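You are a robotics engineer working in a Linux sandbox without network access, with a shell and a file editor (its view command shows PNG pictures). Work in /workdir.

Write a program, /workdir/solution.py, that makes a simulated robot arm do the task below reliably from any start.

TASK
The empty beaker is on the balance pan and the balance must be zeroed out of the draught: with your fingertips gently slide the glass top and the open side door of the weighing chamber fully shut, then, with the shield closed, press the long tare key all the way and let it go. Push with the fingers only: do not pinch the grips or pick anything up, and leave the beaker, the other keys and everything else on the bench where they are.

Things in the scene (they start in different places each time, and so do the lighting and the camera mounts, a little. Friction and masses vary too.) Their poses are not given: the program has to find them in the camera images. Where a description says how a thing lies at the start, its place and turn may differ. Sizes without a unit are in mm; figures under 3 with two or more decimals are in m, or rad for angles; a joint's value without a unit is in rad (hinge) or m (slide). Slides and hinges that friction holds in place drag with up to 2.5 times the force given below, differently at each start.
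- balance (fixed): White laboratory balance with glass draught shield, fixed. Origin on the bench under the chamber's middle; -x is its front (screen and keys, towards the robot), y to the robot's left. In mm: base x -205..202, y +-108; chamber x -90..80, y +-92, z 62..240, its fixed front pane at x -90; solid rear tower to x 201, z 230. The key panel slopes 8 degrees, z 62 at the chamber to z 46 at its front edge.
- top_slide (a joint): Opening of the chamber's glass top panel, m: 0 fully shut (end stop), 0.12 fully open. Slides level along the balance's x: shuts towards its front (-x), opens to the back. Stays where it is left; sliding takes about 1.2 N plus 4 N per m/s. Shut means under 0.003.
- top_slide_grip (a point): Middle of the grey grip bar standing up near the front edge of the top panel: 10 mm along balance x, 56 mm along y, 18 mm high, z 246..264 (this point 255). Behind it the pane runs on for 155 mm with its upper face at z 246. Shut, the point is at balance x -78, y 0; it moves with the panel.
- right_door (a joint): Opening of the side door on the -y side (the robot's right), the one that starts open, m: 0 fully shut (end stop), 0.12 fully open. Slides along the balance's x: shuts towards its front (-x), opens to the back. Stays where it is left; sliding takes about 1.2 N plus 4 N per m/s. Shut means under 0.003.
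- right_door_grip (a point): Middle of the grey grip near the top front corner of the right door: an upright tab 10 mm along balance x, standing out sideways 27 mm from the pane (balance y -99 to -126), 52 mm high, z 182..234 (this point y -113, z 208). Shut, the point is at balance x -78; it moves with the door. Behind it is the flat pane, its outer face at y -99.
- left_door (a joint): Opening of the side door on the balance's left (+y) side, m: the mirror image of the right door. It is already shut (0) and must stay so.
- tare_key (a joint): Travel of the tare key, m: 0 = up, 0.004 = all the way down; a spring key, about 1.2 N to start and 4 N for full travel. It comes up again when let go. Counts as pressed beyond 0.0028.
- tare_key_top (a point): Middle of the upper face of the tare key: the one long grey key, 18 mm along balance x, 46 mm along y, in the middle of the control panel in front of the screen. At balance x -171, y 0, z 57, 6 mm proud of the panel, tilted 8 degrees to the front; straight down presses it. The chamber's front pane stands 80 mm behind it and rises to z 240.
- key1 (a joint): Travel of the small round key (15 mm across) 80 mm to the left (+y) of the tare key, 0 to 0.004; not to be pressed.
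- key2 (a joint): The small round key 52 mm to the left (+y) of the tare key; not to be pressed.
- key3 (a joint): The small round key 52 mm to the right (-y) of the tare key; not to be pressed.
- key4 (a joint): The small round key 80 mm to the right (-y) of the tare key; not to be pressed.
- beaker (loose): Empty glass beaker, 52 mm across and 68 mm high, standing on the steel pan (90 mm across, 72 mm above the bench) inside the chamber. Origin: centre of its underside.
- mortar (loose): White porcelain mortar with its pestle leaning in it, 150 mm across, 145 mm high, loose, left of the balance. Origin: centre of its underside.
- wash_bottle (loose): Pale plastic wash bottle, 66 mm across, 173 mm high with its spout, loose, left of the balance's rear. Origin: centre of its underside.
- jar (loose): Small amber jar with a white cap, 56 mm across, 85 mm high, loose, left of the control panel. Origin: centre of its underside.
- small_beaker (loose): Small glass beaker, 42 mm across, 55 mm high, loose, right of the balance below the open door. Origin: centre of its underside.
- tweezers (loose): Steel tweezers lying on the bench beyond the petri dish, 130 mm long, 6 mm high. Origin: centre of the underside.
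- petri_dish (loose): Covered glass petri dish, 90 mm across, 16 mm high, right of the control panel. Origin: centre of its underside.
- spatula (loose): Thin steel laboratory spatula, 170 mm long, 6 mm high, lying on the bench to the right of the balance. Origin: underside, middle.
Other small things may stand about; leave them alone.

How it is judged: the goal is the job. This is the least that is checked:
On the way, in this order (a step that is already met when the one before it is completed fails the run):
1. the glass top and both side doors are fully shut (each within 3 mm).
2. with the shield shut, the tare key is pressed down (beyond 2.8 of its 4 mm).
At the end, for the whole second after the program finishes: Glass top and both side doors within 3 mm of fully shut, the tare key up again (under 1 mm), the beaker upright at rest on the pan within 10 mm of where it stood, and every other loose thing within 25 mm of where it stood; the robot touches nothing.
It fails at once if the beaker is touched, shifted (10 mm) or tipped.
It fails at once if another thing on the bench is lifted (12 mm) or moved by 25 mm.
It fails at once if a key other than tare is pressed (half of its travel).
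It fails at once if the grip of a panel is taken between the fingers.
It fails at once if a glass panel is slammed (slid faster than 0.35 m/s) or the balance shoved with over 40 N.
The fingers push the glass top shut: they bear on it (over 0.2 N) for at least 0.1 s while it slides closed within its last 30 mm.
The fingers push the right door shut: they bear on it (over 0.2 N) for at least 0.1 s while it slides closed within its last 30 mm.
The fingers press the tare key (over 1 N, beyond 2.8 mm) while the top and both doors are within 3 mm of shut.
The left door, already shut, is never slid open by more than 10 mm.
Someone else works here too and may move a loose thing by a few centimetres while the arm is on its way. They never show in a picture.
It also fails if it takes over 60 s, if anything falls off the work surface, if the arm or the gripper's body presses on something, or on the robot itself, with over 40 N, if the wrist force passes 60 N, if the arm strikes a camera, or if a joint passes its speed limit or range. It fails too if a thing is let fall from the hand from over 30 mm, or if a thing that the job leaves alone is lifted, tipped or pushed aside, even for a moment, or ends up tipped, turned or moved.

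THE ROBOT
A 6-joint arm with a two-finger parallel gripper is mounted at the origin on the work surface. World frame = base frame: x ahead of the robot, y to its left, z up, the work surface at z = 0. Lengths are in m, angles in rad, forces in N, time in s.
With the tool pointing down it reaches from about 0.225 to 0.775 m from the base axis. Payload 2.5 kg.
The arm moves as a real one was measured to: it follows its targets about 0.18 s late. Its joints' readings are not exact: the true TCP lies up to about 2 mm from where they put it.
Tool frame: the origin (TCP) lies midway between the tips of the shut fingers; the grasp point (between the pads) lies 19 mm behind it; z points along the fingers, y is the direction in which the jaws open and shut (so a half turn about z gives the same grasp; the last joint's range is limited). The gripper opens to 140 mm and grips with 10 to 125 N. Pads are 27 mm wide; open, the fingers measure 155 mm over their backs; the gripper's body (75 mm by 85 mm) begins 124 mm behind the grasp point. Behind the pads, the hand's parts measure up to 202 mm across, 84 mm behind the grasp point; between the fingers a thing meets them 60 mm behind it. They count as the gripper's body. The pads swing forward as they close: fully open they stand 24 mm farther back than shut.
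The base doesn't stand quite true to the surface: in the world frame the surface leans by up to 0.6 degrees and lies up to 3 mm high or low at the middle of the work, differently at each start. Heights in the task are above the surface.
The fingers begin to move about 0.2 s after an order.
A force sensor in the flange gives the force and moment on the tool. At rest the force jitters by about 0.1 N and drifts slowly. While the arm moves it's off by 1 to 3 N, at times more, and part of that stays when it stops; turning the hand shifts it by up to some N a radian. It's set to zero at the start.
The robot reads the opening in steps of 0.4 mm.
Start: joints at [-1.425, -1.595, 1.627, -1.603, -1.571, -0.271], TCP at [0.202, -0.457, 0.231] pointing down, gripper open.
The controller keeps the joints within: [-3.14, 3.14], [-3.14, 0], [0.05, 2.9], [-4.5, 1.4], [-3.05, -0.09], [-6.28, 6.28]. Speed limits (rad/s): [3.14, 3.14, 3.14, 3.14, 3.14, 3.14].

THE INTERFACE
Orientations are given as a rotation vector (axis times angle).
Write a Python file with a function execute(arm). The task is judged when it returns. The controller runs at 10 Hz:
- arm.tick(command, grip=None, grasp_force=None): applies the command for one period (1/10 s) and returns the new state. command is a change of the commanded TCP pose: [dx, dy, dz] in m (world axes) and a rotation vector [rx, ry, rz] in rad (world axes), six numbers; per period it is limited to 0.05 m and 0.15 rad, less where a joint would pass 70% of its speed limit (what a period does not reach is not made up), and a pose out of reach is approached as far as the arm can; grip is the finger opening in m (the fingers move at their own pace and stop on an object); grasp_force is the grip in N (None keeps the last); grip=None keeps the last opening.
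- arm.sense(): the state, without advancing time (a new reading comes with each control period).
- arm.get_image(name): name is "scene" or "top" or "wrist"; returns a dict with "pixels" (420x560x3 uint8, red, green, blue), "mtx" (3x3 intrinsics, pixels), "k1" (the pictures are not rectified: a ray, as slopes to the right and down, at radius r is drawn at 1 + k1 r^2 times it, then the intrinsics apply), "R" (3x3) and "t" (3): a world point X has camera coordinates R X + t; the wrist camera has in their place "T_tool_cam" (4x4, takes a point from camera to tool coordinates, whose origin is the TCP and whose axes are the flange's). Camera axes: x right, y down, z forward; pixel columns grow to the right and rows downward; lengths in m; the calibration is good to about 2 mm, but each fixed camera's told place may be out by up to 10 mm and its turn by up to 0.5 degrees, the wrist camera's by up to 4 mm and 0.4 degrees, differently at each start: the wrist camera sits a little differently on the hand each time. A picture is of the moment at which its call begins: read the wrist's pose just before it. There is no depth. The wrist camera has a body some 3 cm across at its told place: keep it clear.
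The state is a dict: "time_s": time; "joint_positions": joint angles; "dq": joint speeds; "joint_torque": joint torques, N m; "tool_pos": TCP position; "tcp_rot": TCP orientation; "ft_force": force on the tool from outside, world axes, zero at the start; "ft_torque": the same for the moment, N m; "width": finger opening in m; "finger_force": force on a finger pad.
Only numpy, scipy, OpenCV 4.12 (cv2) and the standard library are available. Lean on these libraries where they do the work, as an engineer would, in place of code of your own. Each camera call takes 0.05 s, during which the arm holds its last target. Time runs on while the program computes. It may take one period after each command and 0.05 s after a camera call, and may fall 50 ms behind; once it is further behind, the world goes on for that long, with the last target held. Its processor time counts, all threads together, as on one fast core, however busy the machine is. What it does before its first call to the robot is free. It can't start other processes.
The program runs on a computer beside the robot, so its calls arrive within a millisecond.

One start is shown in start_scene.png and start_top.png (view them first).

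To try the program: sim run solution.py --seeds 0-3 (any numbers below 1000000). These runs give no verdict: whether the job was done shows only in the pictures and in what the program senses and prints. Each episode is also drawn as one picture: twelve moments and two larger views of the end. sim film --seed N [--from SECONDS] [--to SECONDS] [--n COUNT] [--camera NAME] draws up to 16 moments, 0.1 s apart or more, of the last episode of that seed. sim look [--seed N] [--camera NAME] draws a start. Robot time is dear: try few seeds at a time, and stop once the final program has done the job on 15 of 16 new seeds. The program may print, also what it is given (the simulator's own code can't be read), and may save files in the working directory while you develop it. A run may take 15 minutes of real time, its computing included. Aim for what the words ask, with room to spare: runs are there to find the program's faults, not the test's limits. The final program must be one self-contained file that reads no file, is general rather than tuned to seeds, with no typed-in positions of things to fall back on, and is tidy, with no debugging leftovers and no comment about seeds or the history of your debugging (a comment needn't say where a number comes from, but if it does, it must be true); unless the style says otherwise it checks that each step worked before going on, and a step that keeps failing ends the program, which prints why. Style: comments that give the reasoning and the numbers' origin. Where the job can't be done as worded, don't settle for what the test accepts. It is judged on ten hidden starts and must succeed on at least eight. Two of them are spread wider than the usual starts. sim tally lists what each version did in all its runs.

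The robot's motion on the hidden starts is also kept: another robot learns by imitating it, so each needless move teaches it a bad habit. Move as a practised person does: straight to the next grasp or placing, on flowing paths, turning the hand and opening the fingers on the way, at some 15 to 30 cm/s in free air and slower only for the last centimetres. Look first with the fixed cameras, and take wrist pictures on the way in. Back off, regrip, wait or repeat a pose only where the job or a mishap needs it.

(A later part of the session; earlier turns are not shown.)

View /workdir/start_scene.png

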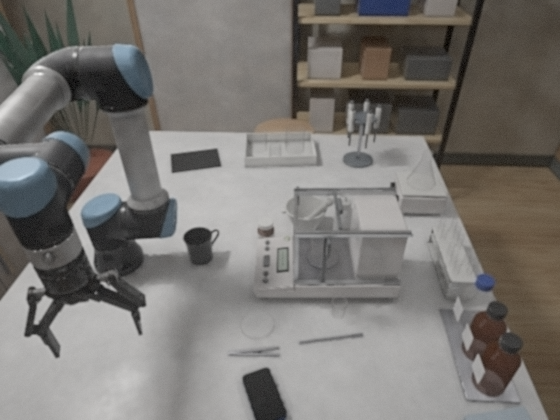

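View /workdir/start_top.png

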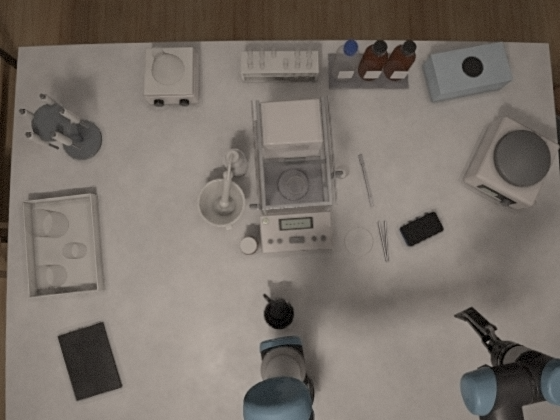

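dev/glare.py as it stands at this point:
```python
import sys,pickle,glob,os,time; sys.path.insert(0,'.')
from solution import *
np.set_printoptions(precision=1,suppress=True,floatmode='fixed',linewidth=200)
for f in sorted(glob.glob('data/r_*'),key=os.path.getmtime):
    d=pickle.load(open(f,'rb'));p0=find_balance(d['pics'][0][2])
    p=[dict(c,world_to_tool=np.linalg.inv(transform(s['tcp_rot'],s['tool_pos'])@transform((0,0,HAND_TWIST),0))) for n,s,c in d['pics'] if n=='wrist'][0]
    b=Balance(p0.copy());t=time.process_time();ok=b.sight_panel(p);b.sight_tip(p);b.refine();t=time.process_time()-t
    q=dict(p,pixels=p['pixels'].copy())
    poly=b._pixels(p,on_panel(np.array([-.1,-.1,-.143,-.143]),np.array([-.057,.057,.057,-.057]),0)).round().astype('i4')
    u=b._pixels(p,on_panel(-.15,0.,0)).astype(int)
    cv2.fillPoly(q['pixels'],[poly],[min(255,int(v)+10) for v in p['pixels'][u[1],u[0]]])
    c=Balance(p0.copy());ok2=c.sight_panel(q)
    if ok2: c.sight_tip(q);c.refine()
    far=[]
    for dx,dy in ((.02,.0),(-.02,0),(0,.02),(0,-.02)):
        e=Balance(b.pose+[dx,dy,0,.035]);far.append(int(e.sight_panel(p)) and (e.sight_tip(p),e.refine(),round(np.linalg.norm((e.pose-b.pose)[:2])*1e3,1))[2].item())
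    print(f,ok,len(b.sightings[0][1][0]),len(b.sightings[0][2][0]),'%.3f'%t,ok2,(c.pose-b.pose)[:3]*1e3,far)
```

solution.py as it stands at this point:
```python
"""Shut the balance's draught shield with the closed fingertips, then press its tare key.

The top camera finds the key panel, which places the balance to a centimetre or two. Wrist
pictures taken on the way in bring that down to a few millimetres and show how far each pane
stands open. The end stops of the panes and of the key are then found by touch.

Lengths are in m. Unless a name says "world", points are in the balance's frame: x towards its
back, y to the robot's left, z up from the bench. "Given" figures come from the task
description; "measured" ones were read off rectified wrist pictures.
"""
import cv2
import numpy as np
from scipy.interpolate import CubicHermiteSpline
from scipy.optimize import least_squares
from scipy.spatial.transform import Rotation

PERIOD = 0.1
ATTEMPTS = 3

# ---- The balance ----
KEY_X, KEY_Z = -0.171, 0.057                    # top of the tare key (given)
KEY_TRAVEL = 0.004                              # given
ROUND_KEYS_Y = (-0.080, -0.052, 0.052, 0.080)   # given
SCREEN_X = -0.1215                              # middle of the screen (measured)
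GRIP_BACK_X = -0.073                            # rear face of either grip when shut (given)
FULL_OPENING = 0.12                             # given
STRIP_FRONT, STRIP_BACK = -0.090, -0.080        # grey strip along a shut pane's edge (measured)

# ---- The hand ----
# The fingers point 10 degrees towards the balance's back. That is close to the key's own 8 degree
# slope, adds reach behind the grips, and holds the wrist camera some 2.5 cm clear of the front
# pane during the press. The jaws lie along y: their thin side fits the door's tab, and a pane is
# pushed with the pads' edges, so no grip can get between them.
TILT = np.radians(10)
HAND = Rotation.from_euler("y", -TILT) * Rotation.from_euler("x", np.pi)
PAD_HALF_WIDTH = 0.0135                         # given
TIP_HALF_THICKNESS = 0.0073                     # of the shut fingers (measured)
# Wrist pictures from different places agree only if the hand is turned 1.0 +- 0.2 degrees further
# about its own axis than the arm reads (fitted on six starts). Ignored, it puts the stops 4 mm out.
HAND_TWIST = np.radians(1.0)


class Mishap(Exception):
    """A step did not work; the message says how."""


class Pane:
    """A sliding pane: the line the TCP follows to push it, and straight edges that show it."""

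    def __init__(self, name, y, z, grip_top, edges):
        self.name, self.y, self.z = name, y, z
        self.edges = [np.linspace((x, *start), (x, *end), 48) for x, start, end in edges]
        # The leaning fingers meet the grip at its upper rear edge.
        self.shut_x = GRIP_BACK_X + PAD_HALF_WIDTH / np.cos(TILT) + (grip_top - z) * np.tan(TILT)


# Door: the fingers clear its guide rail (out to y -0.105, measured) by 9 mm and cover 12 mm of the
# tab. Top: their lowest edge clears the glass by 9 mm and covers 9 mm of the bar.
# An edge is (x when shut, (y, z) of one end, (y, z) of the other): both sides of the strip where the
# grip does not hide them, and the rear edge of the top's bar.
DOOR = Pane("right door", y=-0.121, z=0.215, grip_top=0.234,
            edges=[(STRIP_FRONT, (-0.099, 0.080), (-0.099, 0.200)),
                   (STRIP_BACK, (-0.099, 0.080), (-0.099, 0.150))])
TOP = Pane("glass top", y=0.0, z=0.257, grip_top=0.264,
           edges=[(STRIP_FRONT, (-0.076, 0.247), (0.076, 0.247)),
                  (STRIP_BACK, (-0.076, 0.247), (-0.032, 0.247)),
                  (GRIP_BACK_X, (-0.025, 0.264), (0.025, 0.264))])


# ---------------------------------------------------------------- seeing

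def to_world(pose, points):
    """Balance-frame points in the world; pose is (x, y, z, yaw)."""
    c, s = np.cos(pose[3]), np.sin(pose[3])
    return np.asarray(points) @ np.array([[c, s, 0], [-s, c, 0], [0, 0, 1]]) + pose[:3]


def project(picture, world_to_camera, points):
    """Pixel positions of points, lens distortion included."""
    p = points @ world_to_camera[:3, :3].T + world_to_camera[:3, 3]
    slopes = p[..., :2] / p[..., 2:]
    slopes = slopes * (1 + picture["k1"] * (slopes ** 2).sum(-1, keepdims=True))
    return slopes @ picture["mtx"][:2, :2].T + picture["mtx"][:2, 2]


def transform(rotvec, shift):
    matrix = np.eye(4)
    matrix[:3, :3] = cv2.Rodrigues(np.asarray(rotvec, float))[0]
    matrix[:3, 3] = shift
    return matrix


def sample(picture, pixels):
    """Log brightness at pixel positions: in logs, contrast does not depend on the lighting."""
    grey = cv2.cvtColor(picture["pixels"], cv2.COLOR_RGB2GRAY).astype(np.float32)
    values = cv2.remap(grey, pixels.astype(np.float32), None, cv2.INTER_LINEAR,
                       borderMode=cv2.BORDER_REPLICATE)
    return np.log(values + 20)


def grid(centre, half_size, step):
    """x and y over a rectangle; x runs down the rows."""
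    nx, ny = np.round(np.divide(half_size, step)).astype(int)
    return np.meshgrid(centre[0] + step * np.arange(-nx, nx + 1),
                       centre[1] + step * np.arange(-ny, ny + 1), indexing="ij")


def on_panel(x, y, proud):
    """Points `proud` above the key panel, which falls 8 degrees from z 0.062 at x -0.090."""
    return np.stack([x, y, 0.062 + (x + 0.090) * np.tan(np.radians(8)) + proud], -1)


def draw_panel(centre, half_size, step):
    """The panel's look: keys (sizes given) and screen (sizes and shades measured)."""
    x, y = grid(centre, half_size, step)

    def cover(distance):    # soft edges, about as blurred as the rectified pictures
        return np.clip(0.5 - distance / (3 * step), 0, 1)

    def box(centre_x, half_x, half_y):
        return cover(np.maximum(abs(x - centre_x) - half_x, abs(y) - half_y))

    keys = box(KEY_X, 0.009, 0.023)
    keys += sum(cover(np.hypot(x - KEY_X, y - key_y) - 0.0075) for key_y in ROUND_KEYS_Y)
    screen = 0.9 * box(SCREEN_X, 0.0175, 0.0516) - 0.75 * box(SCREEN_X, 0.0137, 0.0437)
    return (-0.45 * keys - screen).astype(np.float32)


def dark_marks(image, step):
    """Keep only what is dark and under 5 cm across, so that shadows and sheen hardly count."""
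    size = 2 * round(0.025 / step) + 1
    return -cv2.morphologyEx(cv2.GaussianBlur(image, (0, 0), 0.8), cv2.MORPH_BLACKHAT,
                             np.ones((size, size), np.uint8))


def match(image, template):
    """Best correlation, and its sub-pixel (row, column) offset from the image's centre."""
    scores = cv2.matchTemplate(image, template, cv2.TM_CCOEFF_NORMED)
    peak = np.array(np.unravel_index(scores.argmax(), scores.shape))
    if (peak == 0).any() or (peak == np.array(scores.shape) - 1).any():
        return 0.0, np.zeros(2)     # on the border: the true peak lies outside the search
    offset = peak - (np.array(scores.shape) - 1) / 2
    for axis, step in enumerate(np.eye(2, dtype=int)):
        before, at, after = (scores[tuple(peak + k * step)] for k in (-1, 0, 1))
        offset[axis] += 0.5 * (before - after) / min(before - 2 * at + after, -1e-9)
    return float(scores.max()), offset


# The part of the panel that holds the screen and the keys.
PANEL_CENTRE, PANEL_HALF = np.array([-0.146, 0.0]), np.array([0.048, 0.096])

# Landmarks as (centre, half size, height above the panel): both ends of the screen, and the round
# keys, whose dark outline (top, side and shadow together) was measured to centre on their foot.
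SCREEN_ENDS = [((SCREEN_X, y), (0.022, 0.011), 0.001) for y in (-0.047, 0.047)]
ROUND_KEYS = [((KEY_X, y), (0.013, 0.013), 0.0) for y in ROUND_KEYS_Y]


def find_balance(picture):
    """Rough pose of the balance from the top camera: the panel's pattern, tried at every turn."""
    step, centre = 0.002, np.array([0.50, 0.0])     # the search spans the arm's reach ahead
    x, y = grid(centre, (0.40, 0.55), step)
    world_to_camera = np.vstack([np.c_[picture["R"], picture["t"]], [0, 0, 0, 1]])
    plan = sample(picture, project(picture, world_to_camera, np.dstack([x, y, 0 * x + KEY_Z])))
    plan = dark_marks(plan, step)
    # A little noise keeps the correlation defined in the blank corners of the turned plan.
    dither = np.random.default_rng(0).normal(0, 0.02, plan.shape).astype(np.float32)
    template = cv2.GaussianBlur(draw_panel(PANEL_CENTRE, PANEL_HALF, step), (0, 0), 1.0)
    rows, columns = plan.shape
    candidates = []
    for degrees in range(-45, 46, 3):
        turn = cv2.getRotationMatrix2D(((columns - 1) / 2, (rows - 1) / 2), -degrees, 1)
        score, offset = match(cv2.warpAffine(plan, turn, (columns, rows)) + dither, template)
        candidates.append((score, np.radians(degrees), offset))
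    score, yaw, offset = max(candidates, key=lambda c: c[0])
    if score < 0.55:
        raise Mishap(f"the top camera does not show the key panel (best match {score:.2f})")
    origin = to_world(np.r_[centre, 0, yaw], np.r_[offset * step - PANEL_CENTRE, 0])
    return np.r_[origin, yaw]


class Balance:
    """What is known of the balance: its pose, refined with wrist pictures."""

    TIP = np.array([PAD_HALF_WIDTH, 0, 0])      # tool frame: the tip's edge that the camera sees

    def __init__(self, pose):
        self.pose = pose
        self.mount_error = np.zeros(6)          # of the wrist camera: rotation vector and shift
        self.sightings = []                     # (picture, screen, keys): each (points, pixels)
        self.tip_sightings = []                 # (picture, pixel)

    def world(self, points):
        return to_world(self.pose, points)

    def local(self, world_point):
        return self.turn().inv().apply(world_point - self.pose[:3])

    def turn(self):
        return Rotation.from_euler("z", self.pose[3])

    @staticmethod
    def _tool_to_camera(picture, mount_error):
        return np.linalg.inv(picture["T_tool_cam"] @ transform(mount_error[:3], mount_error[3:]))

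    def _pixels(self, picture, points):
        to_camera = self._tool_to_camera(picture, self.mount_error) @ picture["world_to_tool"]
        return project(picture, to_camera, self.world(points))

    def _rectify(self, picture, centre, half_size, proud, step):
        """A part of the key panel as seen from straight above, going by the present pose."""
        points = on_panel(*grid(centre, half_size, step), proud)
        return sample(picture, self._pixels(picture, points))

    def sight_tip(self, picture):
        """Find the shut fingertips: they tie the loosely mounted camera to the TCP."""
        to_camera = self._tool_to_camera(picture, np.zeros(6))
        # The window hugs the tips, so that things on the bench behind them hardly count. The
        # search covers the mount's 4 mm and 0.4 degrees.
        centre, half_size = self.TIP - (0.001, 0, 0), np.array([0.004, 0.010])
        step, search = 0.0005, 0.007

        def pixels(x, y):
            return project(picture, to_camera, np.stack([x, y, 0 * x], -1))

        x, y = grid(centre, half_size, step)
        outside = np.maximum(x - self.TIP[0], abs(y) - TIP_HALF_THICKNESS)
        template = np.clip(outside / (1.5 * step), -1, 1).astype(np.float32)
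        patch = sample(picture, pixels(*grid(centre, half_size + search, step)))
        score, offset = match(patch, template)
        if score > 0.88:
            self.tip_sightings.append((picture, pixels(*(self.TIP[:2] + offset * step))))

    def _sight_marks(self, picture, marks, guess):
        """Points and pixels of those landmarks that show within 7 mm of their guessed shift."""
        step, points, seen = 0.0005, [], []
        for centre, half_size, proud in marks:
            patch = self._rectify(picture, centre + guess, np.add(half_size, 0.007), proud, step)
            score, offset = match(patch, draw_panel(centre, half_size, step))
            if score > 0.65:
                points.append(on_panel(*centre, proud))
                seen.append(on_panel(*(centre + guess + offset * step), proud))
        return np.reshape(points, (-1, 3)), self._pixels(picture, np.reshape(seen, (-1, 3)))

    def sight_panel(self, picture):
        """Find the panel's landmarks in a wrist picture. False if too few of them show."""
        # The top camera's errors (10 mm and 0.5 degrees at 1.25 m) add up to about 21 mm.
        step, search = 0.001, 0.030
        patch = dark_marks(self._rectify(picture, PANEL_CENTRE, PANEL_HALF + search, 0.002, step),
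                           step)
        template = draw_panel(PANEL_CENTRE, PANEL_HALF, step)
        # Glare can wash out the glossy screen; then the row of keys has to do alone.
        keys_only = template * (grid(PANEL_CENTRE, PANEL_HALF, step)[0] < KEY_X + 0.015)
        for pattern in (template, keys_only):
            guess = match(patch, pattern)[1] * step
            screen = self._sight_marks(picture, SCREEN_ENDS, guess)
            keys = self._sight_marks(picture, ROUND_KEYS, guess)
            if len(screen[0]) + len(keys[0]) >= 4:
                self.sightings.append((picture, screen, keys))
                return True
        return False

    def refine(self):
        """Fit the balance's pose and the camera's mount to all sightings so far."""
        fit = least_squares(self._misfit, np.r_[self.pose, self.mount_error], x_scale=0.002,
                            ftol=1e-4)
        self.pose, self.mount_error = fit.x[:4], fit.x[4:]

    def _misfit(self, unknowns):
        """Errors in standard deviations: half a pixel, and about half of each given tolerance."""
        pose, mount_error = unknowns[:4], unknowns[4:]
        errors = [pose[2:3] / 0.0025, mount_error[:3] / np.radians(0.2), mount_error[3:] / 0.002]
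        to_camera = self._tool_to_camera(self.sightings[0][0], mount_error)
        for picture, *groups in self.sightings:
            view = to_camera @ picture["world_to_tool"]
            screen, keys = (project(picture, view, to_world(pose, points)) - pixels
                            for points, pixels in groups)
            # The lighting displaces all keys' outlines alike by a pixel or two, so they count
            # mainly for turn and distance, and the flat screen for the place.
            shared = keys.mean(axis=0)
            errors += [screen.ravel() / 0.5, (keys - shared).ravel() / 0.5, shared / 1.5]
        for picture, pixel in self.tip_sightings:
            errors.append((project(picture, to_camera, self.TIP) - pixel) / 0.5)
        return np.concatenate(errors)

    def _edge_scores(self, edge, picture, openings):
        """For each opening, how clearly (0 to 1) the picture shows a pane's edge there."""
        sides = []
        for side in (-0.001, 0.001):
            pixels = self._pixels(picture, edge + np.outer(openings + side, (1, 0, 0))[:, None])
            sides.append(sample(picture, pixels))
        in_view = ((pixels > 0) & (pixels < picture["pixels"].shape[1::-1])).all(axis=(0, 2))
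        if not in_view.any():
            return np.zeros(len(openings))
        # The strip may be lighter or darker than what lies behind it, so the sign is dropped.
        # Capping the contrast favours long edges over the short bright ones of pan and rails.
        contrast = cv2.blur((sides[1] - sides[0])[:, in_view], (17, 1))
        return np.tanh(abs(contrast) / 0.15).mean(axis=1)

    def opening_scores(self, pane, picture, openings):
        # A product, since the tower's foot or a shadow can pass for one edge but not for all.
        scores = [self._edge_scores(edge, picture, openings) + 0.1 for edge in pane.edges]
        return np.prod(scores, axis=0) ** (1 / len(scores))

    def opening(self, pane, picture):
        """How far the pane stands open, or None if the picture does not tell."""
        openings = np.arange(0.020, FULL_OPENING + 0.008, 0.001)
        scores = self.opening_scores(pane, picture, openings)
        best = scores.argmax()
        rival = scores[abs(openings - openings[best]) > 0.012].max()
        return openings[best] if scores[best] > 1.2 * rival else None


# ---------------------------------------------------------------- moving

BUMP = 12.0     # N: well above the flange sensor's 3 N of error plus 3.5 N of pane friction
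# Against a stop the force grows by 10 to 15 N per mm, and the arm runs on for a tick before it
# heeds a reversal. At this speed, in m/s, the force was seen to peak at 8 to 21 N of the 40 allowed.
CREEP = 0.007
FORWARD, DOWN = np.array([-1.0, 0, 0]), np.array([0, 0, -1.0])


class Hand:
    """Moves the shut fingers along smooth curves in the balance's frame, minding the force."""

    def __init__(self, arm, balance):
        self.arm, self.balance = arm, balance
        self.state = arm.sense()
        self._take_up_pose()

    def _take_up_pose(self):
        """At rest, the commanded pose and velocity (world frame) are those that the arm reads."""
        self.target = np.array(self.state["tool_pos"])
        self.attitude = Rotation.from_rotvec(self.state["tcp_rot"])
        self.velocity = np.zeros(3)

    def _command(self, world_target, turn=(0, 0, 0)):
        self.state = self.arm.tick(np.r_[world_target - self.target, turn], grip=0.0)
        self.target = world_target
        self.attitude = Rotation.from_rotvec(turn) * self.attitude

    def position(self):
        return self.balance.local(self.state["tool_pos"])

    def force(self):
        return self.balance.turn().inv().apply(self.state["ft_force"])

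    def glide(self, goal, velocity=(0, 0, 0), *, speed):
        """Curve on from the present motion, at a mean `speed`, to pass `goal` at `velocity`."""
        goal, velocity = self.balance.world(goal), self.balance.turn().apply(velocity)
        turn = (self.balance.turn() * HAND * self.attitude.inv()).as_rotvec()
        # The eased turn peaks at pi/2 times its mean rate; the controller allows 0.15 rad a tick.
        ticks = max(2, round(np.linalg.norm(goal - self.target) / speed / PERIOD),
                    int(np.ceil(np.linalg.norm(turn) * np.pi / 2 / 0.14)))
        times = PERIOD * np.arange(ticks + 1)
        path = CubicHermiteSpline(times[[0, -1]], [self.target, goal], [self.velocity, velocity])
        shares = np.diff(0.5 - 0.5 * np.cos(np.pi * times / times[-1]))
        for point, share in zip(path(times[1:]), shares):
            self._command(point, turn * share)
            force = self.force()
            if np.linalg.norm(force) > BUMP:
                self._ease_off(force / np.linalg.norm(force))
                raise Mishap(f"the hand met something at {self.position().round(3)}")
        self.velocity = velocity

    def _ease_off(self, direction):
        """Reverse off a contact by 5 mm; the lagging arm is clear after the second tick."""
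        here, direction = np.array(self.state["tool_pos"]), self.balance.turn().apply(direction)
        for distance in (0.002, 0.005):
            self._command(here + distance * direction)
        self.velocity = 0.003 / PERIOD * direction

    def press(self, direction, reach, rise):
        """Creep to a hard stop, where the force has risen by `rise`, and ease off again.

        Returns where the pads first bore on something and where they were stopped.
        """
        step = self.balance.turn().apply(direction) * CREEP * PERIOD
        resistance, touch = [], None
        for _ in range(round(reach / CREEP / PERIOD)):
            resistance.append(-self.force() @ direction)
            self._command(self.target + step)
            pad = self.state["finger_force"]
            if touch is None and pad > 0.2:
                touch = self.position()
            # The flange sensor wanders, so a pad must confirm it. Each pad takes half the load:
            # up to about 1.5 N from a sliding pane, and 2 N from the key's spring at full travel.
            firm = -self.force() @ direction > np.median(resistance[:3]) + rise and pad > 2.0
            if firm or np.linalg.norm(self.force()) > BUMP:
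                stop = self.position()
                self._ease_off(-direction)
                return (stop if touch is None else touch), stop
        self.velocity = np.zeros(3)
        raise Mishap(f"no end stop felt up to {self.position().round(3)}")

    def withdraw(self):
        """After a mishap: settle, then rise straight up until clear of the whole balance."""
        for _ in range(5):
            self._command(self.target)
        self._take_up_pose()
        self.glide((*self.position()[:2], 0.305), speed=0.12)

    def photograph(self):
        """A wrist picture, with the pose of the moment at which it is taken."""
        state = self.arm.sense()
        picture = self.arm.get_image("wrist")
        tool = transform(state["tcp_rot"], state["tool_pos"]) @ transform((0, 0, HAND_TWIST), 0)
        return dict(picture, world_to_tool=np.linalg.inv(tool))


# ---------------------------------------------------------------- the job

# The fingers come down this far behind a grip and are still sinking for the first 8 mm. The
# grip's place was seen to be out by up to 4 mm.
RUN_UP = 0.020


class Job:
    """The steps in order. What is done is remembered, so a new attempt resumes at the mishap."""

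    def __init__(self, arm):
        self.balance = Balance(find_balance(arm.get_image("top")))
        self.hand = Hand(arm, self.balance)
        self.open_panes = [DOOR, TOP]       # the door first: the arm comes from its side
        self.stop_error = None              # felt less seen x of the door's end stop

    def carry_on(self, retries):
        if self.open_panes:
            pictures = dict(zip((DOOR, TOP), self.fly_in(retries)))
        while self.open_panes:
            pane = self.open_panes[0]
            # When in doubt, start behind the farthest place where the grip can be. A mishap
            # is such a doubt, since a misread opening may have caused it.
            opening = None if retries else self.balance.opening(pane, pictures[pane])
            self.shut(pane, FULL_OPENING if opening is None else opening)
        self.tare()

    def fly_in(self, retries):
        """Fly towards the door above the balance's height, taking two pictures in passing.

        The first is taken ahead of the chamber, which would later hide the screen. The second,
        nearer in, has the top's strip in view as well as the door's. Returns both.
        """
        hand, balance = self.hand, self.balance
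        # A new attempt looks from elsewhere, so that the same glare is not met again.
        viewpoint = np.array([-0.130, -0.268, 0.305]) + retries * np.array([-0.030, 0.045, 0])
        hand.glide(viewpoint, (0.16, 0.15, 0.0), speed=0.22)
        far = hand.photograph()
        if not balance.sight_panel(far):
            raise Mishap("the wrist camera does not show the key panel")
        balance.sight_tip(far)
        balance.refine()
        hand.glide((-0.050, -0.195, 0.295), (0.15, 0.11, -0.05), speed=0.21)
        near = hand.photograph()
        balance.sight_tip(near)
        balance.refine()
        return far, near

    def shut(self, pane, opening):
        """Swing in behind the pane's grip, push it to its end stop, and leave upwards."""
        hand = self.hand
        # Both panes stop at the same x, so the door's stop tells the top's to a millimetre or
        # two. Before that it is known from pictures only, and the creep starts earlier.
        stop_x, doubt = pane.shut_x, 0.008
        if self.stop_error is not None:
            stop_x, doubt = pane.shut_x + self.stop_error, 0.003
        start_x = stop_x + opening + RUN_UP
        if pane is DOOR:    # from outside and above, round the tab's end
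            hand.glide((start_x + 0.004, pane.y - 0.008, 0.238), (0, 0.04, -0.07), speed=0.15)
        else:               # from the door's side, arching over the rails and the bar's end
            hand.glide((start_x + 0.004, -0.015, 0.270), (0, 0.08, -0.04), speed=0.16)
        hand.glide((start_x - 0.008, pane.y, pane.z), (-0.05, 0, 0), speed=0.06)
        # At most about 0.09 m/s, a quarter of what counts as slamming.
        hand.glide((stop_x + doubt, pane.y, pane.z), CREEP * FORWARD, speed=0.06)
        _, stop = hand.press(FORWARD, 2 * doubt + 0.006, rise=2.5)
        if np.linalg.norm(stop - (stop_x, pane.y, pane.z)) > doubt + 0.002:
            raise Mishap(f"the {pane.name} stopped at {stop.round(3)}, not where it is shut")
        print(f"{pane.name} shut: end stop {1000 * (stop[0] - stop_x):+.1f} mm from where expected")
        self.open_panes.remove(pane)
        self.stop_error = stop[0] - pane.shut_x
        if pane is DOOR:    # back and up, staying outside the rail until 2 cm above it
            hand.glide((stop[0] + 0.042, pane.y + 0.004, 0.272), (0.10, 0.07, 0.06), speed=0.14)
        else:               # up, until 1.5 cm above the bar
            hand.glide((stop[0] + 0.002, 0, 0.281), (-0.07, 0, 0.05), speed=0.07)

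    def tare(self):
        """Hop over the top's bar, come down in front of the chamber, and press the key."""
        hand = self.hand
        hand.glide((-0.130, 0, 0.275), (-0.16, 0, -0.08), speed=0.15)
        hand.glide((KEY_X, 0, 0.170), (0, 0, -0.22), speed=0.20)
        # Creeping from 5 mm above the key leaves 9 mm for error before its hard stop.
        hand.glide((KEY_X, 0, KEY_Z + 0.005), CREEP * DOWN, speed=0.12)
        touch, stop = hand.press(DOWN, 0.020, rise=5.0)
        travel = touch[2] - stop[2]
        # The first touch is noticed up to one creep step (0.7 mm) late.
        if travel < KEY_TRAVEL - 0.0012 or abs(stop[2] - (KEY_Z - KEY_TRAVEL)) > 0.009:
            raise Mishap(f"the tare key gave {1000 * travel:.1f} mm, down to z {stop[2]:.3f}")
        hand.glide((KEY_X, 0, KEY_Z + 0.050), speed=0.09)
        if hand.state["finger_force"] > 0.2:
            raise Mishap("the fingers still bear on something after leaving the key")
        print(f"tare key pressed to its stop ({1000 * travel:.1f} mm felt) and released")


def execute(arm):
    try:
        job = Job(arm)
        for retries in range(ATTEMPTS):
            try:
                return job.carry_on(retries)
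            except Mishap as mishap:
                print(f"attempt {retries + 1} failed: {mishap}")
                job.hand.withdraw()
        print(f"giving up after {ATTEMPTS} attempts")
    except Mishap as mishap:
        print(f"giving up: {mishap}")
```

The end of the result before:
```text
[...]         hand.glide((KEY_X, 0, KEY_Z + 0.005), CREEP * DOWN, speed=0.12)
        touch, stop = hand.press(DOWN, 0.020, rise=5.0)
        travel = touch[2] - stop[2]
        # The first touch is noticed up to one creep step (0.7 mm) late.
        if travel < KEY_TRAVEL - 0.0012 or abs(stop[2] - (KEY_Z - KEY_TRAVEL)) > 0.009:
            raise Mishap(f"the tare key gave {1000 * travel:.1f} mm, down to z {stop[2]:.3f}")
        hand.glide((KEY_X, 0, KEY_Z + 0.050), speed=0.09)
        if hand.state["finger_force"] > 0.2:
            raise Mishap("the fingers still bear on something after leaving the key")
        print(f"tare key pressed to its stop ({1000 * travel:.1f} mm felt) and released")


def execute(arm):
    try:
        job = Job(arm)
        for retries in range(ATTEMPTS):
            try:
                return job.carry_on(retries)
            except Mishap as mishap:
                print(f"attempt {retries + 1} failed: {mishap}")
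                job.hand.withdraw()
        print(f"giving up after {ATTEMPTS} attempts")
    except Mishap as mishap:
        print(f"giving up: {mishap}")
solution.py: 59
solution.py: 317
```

```bash
cd /workdir; python3 - <<'E'
s=open('solution.py').read()
def rep(a,b):
    global s
    assert s.count(a)==1,a
    s=s.replace(a,b)
rep('''(fitted on six starts). Ignored, it puts the stops 4 mm out.''','''(fitted to such pictures). That is 4 mm at the stops.''')
rep('''both sides of the strip where the
# grip does''','''both sides of the strip where
# the grip does''')
rep("At this speed, in m/s, the force was seen to peak at 8 to 21 N of the 40 allowed.","At this speed, in m/s, the force peaks at about 8 to 21 N of the 40 allowed.")
rep("grip's place was seen to be out by up to 4 mm.","pictures give the grip's place to about 4 mm.")
rep('''        if self.open_panes:
''','''        if self.open_panes:
            self.stop_error = None          # new pictures move the pose that it refers to
''')
rep('''def find_balance(picture):''','''def panel_patterns(step):
    """The whole panel, then its keys alone, for when glare washes out the glossy screen."""
    whole = draw_panel(PANEL_CENTRE, PANEL_HALF, step)
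    return whole, whole * (grid(PANEL_CENTRE, PANEL_HALF, step)[0] < KEY_X + 0.015)


def find_balance(picture):''')
i=s.index("    template = cv2.GaussianBlur(draw_panel");j=s.index("class Balance")
s=s[:i]+'''    rows, columns = plan.shape
    for pattern in panel_patterns(step):
        template = cv2.GaussianBlur(pattern, (0, 0), 1.0)
        candidates = []
        for degrees in range(-45, 46, 3):
            turn = cv2.getRotationMatrix2D(((columns - 1) / 2, (rows - 1) / 2), -degrees, 1)
            score, offset = match(cv2.warpAffine(plan, turn, (columns, rows)) + dither, template)
            candidates.append((score, np.radians(degrees), offset))
        score, yaw, offset = max(candidates, key=lambda c: c[0])
        if score > 0.68:        # the panel correlates at about 0.9, other things at about 0.5
            origin = to_world(np.r_[centre, 0, yaw], np.r_[offset * step - PANEL_CENTRE, 0])
            return np.r_[origin, yaw]
    raise Mishap("the top camera does not show the key panel")


'''+s[j:]
i=s.index("        patch = dark_marks(self._rectify");j=s.index("            screen = self._sight_marks")
s=s[:i]+'''        patch = self._rectify(picture, PANEL_CENTRE, PANEL_HALF + search, 0.002, step)
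        for pattern in panel_patterns(step):
            guess = match(dark_marks(patch, step), pattern)[1] * step
'''+s[j:]
open('solution.py','w').write(s)
E
cat > dev/gtop.py <<'E'
import sys,pickle,glob,os; sys.path.insert(0,'.')
from solution import *
import solution as S
np.set_printoptions(precision=1,suppress=True)
m=S.match; sc=[]
def m2(*a):
    r=m(*a); sc.append(round(r[0],2)); return r
S.match=m2
for f in sorted(glob.glob('data/r_*')):
    c=pickle.load(open(f,'rb'))['pics'][0][2];sc.clear();p=find_balance(c);o=[max(sc)]
    T=np.vstack([np.c_[c['R'],c['t']],[0,0,0,1]]);px=lambda X:project(c,T,to_world(p,X))
    poly=px(on_panel(np.array([-.098,-.098,-.145,-.145]),np.array([-.059,.059,.059,-.059]),0)).round().astype('i4');u=px(on_panel(-.15,0.,0)).round().astype(int)
    for a,extra in ((.6,10),(1,10),(1,60)):
        q=c['pixels'].copy();cv2.fillPoly(q,[poly],[min(255,int(v)+extra) for v in c['pixels'][u[1],u[0]]]);q=cv2.addWeighted(q,a,c['pixels'],1-a,0);sc.clear()
        try: e=(find_balance(dict(c,pixels=q))-p)*[1e3,1e3,0,57];e=e[[0,1,3]]
        except Mishap: e='FAIL'
        o+=[max(sc[:31]),max(sc[31:],default=0),e]
    print(*o)
E
python3 dev/gtop.py; python3 dev/glare.py | cut -c14-; awk 'length>100{print FILENAME": "FNR}' solution.py
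```

```text
0.95 0.71 0 [0.3 0.3 0. ] 0.46 0.91 [0.9 1.  0. ] 0.46 0.91 [0.8 1.  0. ]
0.94 0.63 0.91 [ 0.8 -0.2  0. ] 0.49 0.95 [ 0.7 -0.2  0. ] 0.49 0.94 [ 0.7 -0.2  0. ]
0.93 0.65 0.8 [1.8 0.6 0. ] 0.46 0.86 [1.7 0.5 0. ] 0.46 0.83 [1.4 0.4 0. ]
0.95 0.71 0 [ 0.2 -0.4  0. ] 0.49 0.96 [ 0.6 -1.1  0. ] 0.49 0.96 [ 0.6 -1.1  0. ]
0.9 0.52 0.83 [-0.8 -9.1 -3. ] 0.49 0.83 [-0.8 -9.1 -3. ] 0.49 0.83 [-0.8 -9.1 -3. ]
0.95 0.7 0 [ 0.4 -0.2  0. ] 0.51 0.96 [ 1.1 -0.6  0. ] 0.51 0.94 [ 1.1 -0.6  0. ]
0.93 0.7 0 [0.1 0.1 0. ] 0.47 0.91 [ 0.5 -0.1  0. ] 0.47 0.88 [0.5 0.1 0. ]
0.95 0.66 0.86 [ 1.2 -0.6  0. ] 0.5 0.91 [ 1.1 -0.6  0. ] 0.5 0.9 [ 1.1 -0.5  0. ]
0.95 0.67 0.86 [1.1 0.8 0. ] 0.5 0.92 [1.1 0.8 0. ] 0.5 0.91 [1.1 0.8 0. ]
0.93 0.64 0.89 [1.1 0.2 0. ] 0.51 0.94 [1.1 0.2 0. ] 0.51 0.94 [1.1 0.2 0. ]
0.96 0.68 0 [ 0.5 -0.3  0. ] 0.52 0.96 [ 1.3 -0.8  0. ] 0.52 0.95 [ 1.3 -0.8  0. ]
0.97 0.71 0 [ 0.1 -0.3  0. ] 0.46 0.96 [ 0.2 -0.9  0. ] 0.46 0.95 [ 0.2 -0.9  0. ]
0.95 0.65 0.88 [1.5 0.4 0. ] 0.46 0.93 [1.4 0.4 0. ] 0.46 0.92 [1.4 0.4 0. ]
.pkl True 2 4 0.038 True [ 1.0 -0.3  0.0] [0.1, 0.1, 0.1, 0.1]
pkl True 2 4 0.033 True [ 1.2 -1.9  0.2] [0.1, 0.1, 0.1, 0.1]
.pkl True 2 4 0.029 True [ 2.3 -2.1  0.0] [0.3, 0.2, 0.2, 0.2]
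.pkl True 2 4 0.038 True [2.1 0.4 0.2] [0.1, 0.2, 0.1, 0.1]
.pkl True 2 4 0.030 True [1.4 0.3 0.1] [0.1, 0.1, 0.1, 0.1]
.pkl True 2 4 0.031 True [ 1.9 -1.4 -0.1] [0.1, 0.2, 0.0, 0.0]
pkl True 2 4 0.029 True [ 1.6  0.3 -0.2] [0.1, 0.1, 0.1, 0.1]
.pkl True 2 4 0.026 True [ 0.9 -0.0 -0.1] [0.0, 0.0, 0.0, 0.0]
kl True 2 4 0.029 True [ 2.4 -0.7  0.2] [0.1, 0.1, 0.1, 0.2]
.pkl True 1 4 0.031 True [ 1.5 -1.6  0.1] [0.1, 0.1, 0.1, 0.1]
.pkl True 2 4 0.029 True [2.4 0.5 0.2] [0.0, 0.0, 0.0, 0.1]
.pkl True 2 4 0.031 True [1.5 0.1 0.6] [0.1, 0.1, 0.1, 0.0]
.pkl True 2 4 0.031 True [1.1 0.6 0.1] [0.1, 0.1, 0.1, 0.1]
```

```bash
cd /workdir; sim run solution.py --seeds 100-107 | grep -v drawn
```

```text
seed 100: ran (16.72 s, 0.17 s of it while the program computed)
  peaks (forces smoothed over 0.04 s; joint_speed as a share of its limit): {'wrist_N': 20.69, 'joint_speed': 0.21}
  printed:
    right door shut: end stop -2.1 mm from where expected
    glass top shut: end stop +0.1 mm from where expected
    tare key pressed to its stop (4.2 mm felt) and released
seed 101: ran (17.32 s, 0.17 s of it while the program computed)
  peaks (forces smoothed over 0.04 s; joint_speed as a share of its limit): {'wrist_N': 13.35, 'joint_speed': 0.25}
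  printed:
    right door shut: end stop -0.7 mm from where expected
    glass top shut: end stop +0.3 mm from where expected
    tare key pressed to its stop (3.8 mm felt) and released
seed 102: ran (16.52 s, 0.17 s of it while the program computed)
  peaks (forces smoothed over 0.04 s; joint_speed as a share of its limit): {'wrist_N': 19.04, 'joint_speed': 0.18}
  printed:
    right door shut: end stop +0.6 mm from where expected
    glass top shut: end stop +0.1 mm from where expected
    tare key pressed to its stop (4.3 mm felt) and released
seed 103: ran (17.29 s, 0.14 s of it while the program computed)
  peaks (forces smoothed over 0.04 s; joint_speed as a share of its limit): {'wrist_N': 19.1, 'joint_speed': 0.18}
  printed:
    right door shut: end stop -0.7 mm from where expected
    glass top shut: end stop -0.8 mm from where expected
    tare key pressed to its stop (4.3 mm felt) and released
seed 104: ran (16.98 s, 0.13 s of it while the program computed)
  peaks (forces smoothed over 0.04 s; joint_speed as a share of its limit): {'wrist_N': 19.02, 'joint_speed': 0.23}
  printed:
    right door shut: end stop +0.4 mm from where expected
    glass top shut: end stop +0.2 mm from where expected
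    tare key pressed to its stop (4.3 mm felt) and released
seed 105: ran (16.32 s, 0.17 s of it while the program computed)
  peaks (forces smoothed over 0.04 s; joint_speed as a share of its limit): {'wrist_N': 16.47, 'joint_speed': 0.18}
  printed:
    right door shut: end stop +1.5 mm from where expected
    glass top shut: end stop +0.6 mm from where expected
    tare key pressed to its stop (3.7 mm felt) and released
seed 106: ran (17.42 s, 0.17 s of it while the program computed)
  peaks (forces smoothed over 0.04 s; joint_speed as a share of its limit): {'wrist_N': 15.97, 'joint_speed': 0.19}
  printed:
    right door shut: end stop -1.5 mm from where expected
    glass top shut: end stop -0.2 mm from where expected
    tare key pressed to its stop (3.7 mm felt) and released
seed 107: ran (17.18 s, 0.13 s of it while the program computed)
  peaks (forces smoothed over 0.04 s; joint_speed as a share of its limit): {'wrist_N': 19.47, 'joint_speed': 0.21}
  printed:
    right door shut: end stop +0.8 mm from where expected
    glass top shut: end stop +0.6 mm from where expected
    tare key pressed to its stop (4.3 mm felt) and released
8 run
```

```bash
cd /workdir; sim run solution.py --seeds 108-115 | grep -v drawn; sim tally; python3 - <<'E'
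import cv2,glob,numpy as np
ims=[]
for s in range(100,116):
    im=cv2.imread(sorted(glob.glob(f'pics/film_*_{s}.png'))[-1]); ims.append(cv2.resize(im[720:1000,770:1050],None,fx=1.6,fy=1.6,interpolation=cv2.INTER_CUBIC))
cv2.imwrite('pics/a.png',np.vstack([np.hstack(ims[i:i+4]) for i in range(0,16,4)]))
E
sim film --seed 111 --from 3 --to 15.5 --n 16 --camera wrist
```

View /workdir/pics/a.png

```text
seed 108: ran (17.84 s, 0.19 s of it while the program computed)
  peaks (forces smoothed over 0.04 s; joint_speed as a share of its limit): {'wrist_N': 21.37, 'joint_speed': 0.18}
  printed:
    right door shut: end stop -2.1 mm from where expected
    glass top shut: end stop -0.6 mm from where expected
    tare key pressed to its stop (4.2 mm felt) and released
seed 109: ran (17.02 s, 0.17 s of it while the program computed)
  peaks (forces smoothed over 0.04 s; joint_speed as a share of its limit): {'wrist_N': 21.31, 'joint_speed': 0.19}
  printed:
    right door shut: end stop -1.5 mm from where expected
    glass top shut: end stop -1.0 mm from where expected
    tare key pressed to its stop (4.3 mm felt) and released
seed 110: ran (16.93 s, 0.18 s of it while the program computed)
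  peaks (forces smoothed over 0.04 s; joint_speed as a share of its limit): {'wrist_N': 18.99, 'joint_speed': 0.21}
  printed:
    right door shut: end stop -2.9 mm from where expected
    glass top shut: end stop -0.2 mm from where expected
    tare key pressed to its stop (4.3 mm felt) and released
seed 111: ran (15.42 s, 0.17 s of it while the program computed)
  peaks (forces smoothed over 0.04 s; joint_speed as a share of its limit): {'wrist_N': 18.28, 'joint_speed': 0.28}
  printed:
    right door shut: end stop +0.8 mm from where expected
    glass top shut: end stop +0.5 mm from where expected
    tare key pressed to its stop (4.4 mm felt) and released
seed 112: ran (17.98 s, 0.13 s of it while the program computed)
  peaks (forces smoothed over 0.04 s; joint_speed as a share of its limit): {'wrist_N': 18.32, 'joint_speed': 0.31}
  printed:
    right door shut: end stop -2.4 mm from where expected
    glass top shut: end stop -0.1 mm from where expected
    tare key pressed to its stop (4.3 mm felt) and released
seed 113: ran (17.22 s, 0.17 s of it while the program computed)
  peaks (forces smoothed over 0.04 s; joint_speed as a share of its limit): {'wrist_N': 22.27, 'joint_speed': 0.26}
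  printed:
    right door shut: end stop +0.5 mm from where expected
    glass top shut: end stop -0.1 mm from where expected
    tare key pressed to its stop (4.3 mm felt) and released
seed 114: ran (16.59 s, 0.14 s of it while the program computed)
  peaks (forces smoothed over 0.04 s; joint_speed as a share of its limit): {'wrist_N': 14.93, 'joint_speed': 0.22}
  printed:
    right door shut: end stop -0.9 mm from where expected
    glass top shut: end stop -0.1 mm from where expected
    tare key pressed to its stop (3.8 mm felt) and released
seed 115: ran (16.33 s, 0.18 s of it while the program computed)
  peaks (forces smoothed over 0.04 s; joint_speed as a share of its limit): {'wrist_N': 22.44, 'joint_speed': 0.2}
  printed:
    right door shut: end stop -0.6 mm from where expected
    glass top shut: end stop +0.1 mm from where expected
    tare key pressed to its stop (4.3 mm felt) and released
8 run
version 1, dev/cap.py: 8 runs, on seeds 0-7; peak wrist force 0 N, highest fall 0 mm, largest shift of a thing to be left alone 0 mm
version 2, dev/fly.py: 1 runs, on seeds 2; peak wrist force 1 N, highest fall 0 mm, largest shift of a thing to be left alone 0 mm
version 3, dev/rec.py: 1 runs, on seeds 2; peak wrist force 20 N, highest fall 0 mm, largest shift of a thing to be left alone 0 mm
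version 4, dev/rec.py: 6 runs, on seeds 0-5; peak wrist force 18 N, highest fall 0 mm, largest shift of a thing to be left alone 0 mm
version 5, dev/fault.py: 1 runs, on seeds 6; peak wrist force 19 N, highest fall 0 mm, largest shift of a thing to be left alone 0 mm
version 6, dev/rec.py: 6 runs, on seeds 7-12; peak wrist force 21 N, highest fall 0 mm, largest shift of a thing to be left alone 0 mm
version 7, solution.py as it stands: 16 runs, on seeds 100-115; peak wrist force 22 N, highest fall 0 mm, largest shift of a thing to be left alone 0 mm
picture: /workdir/pics/part_1_111.png
```

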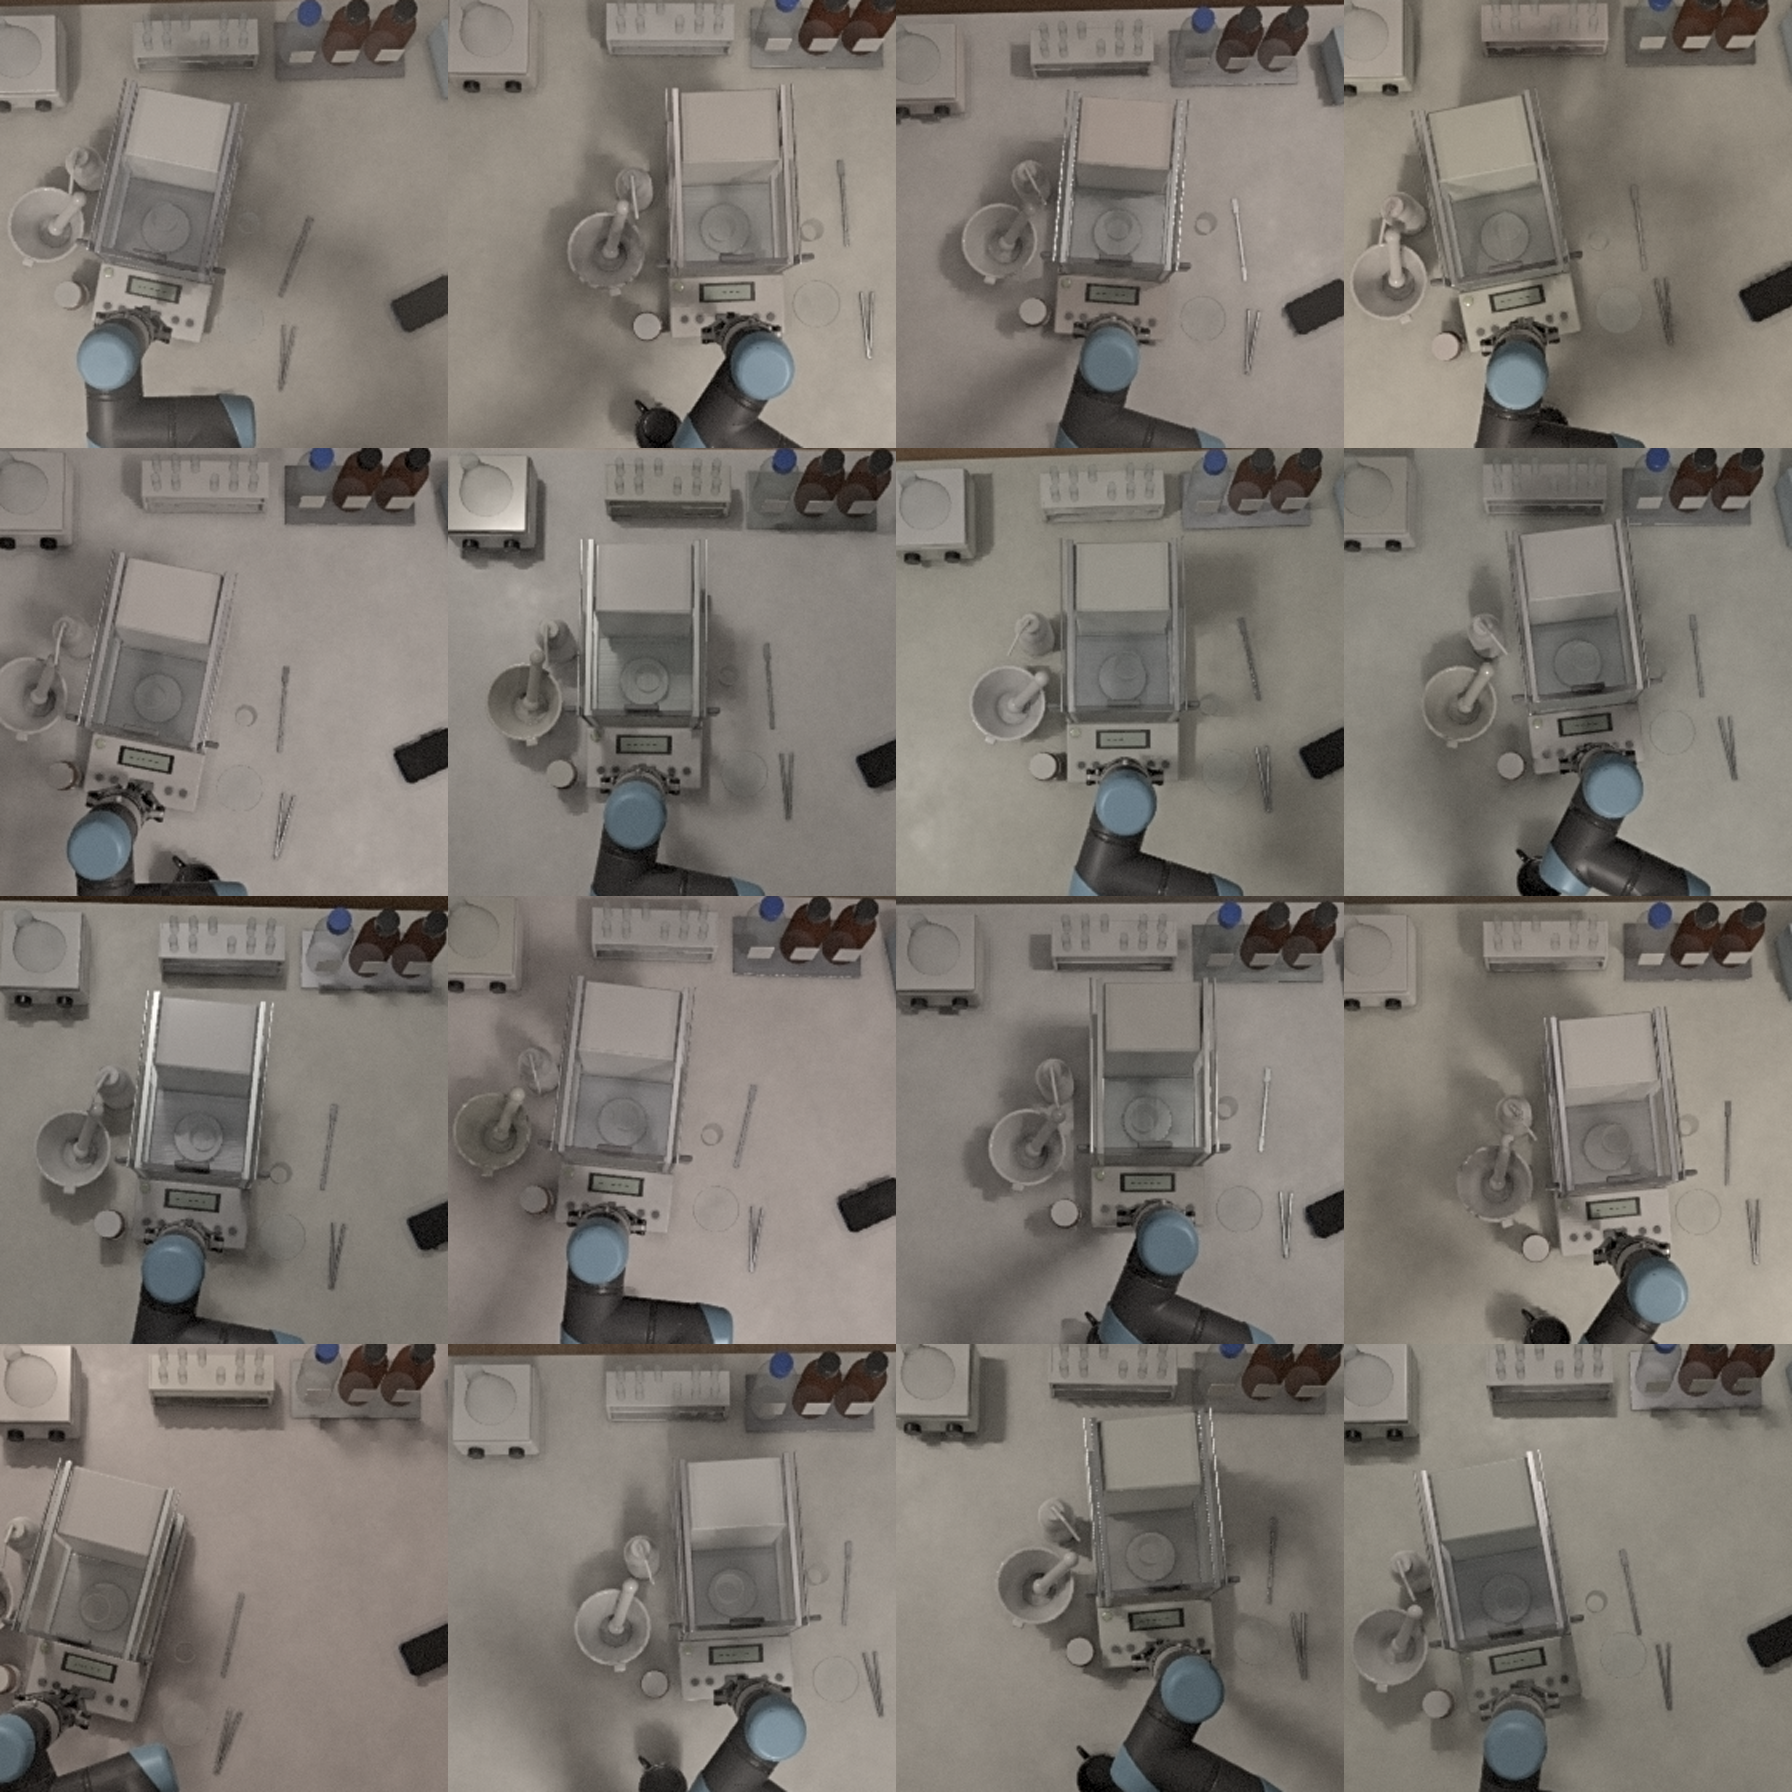

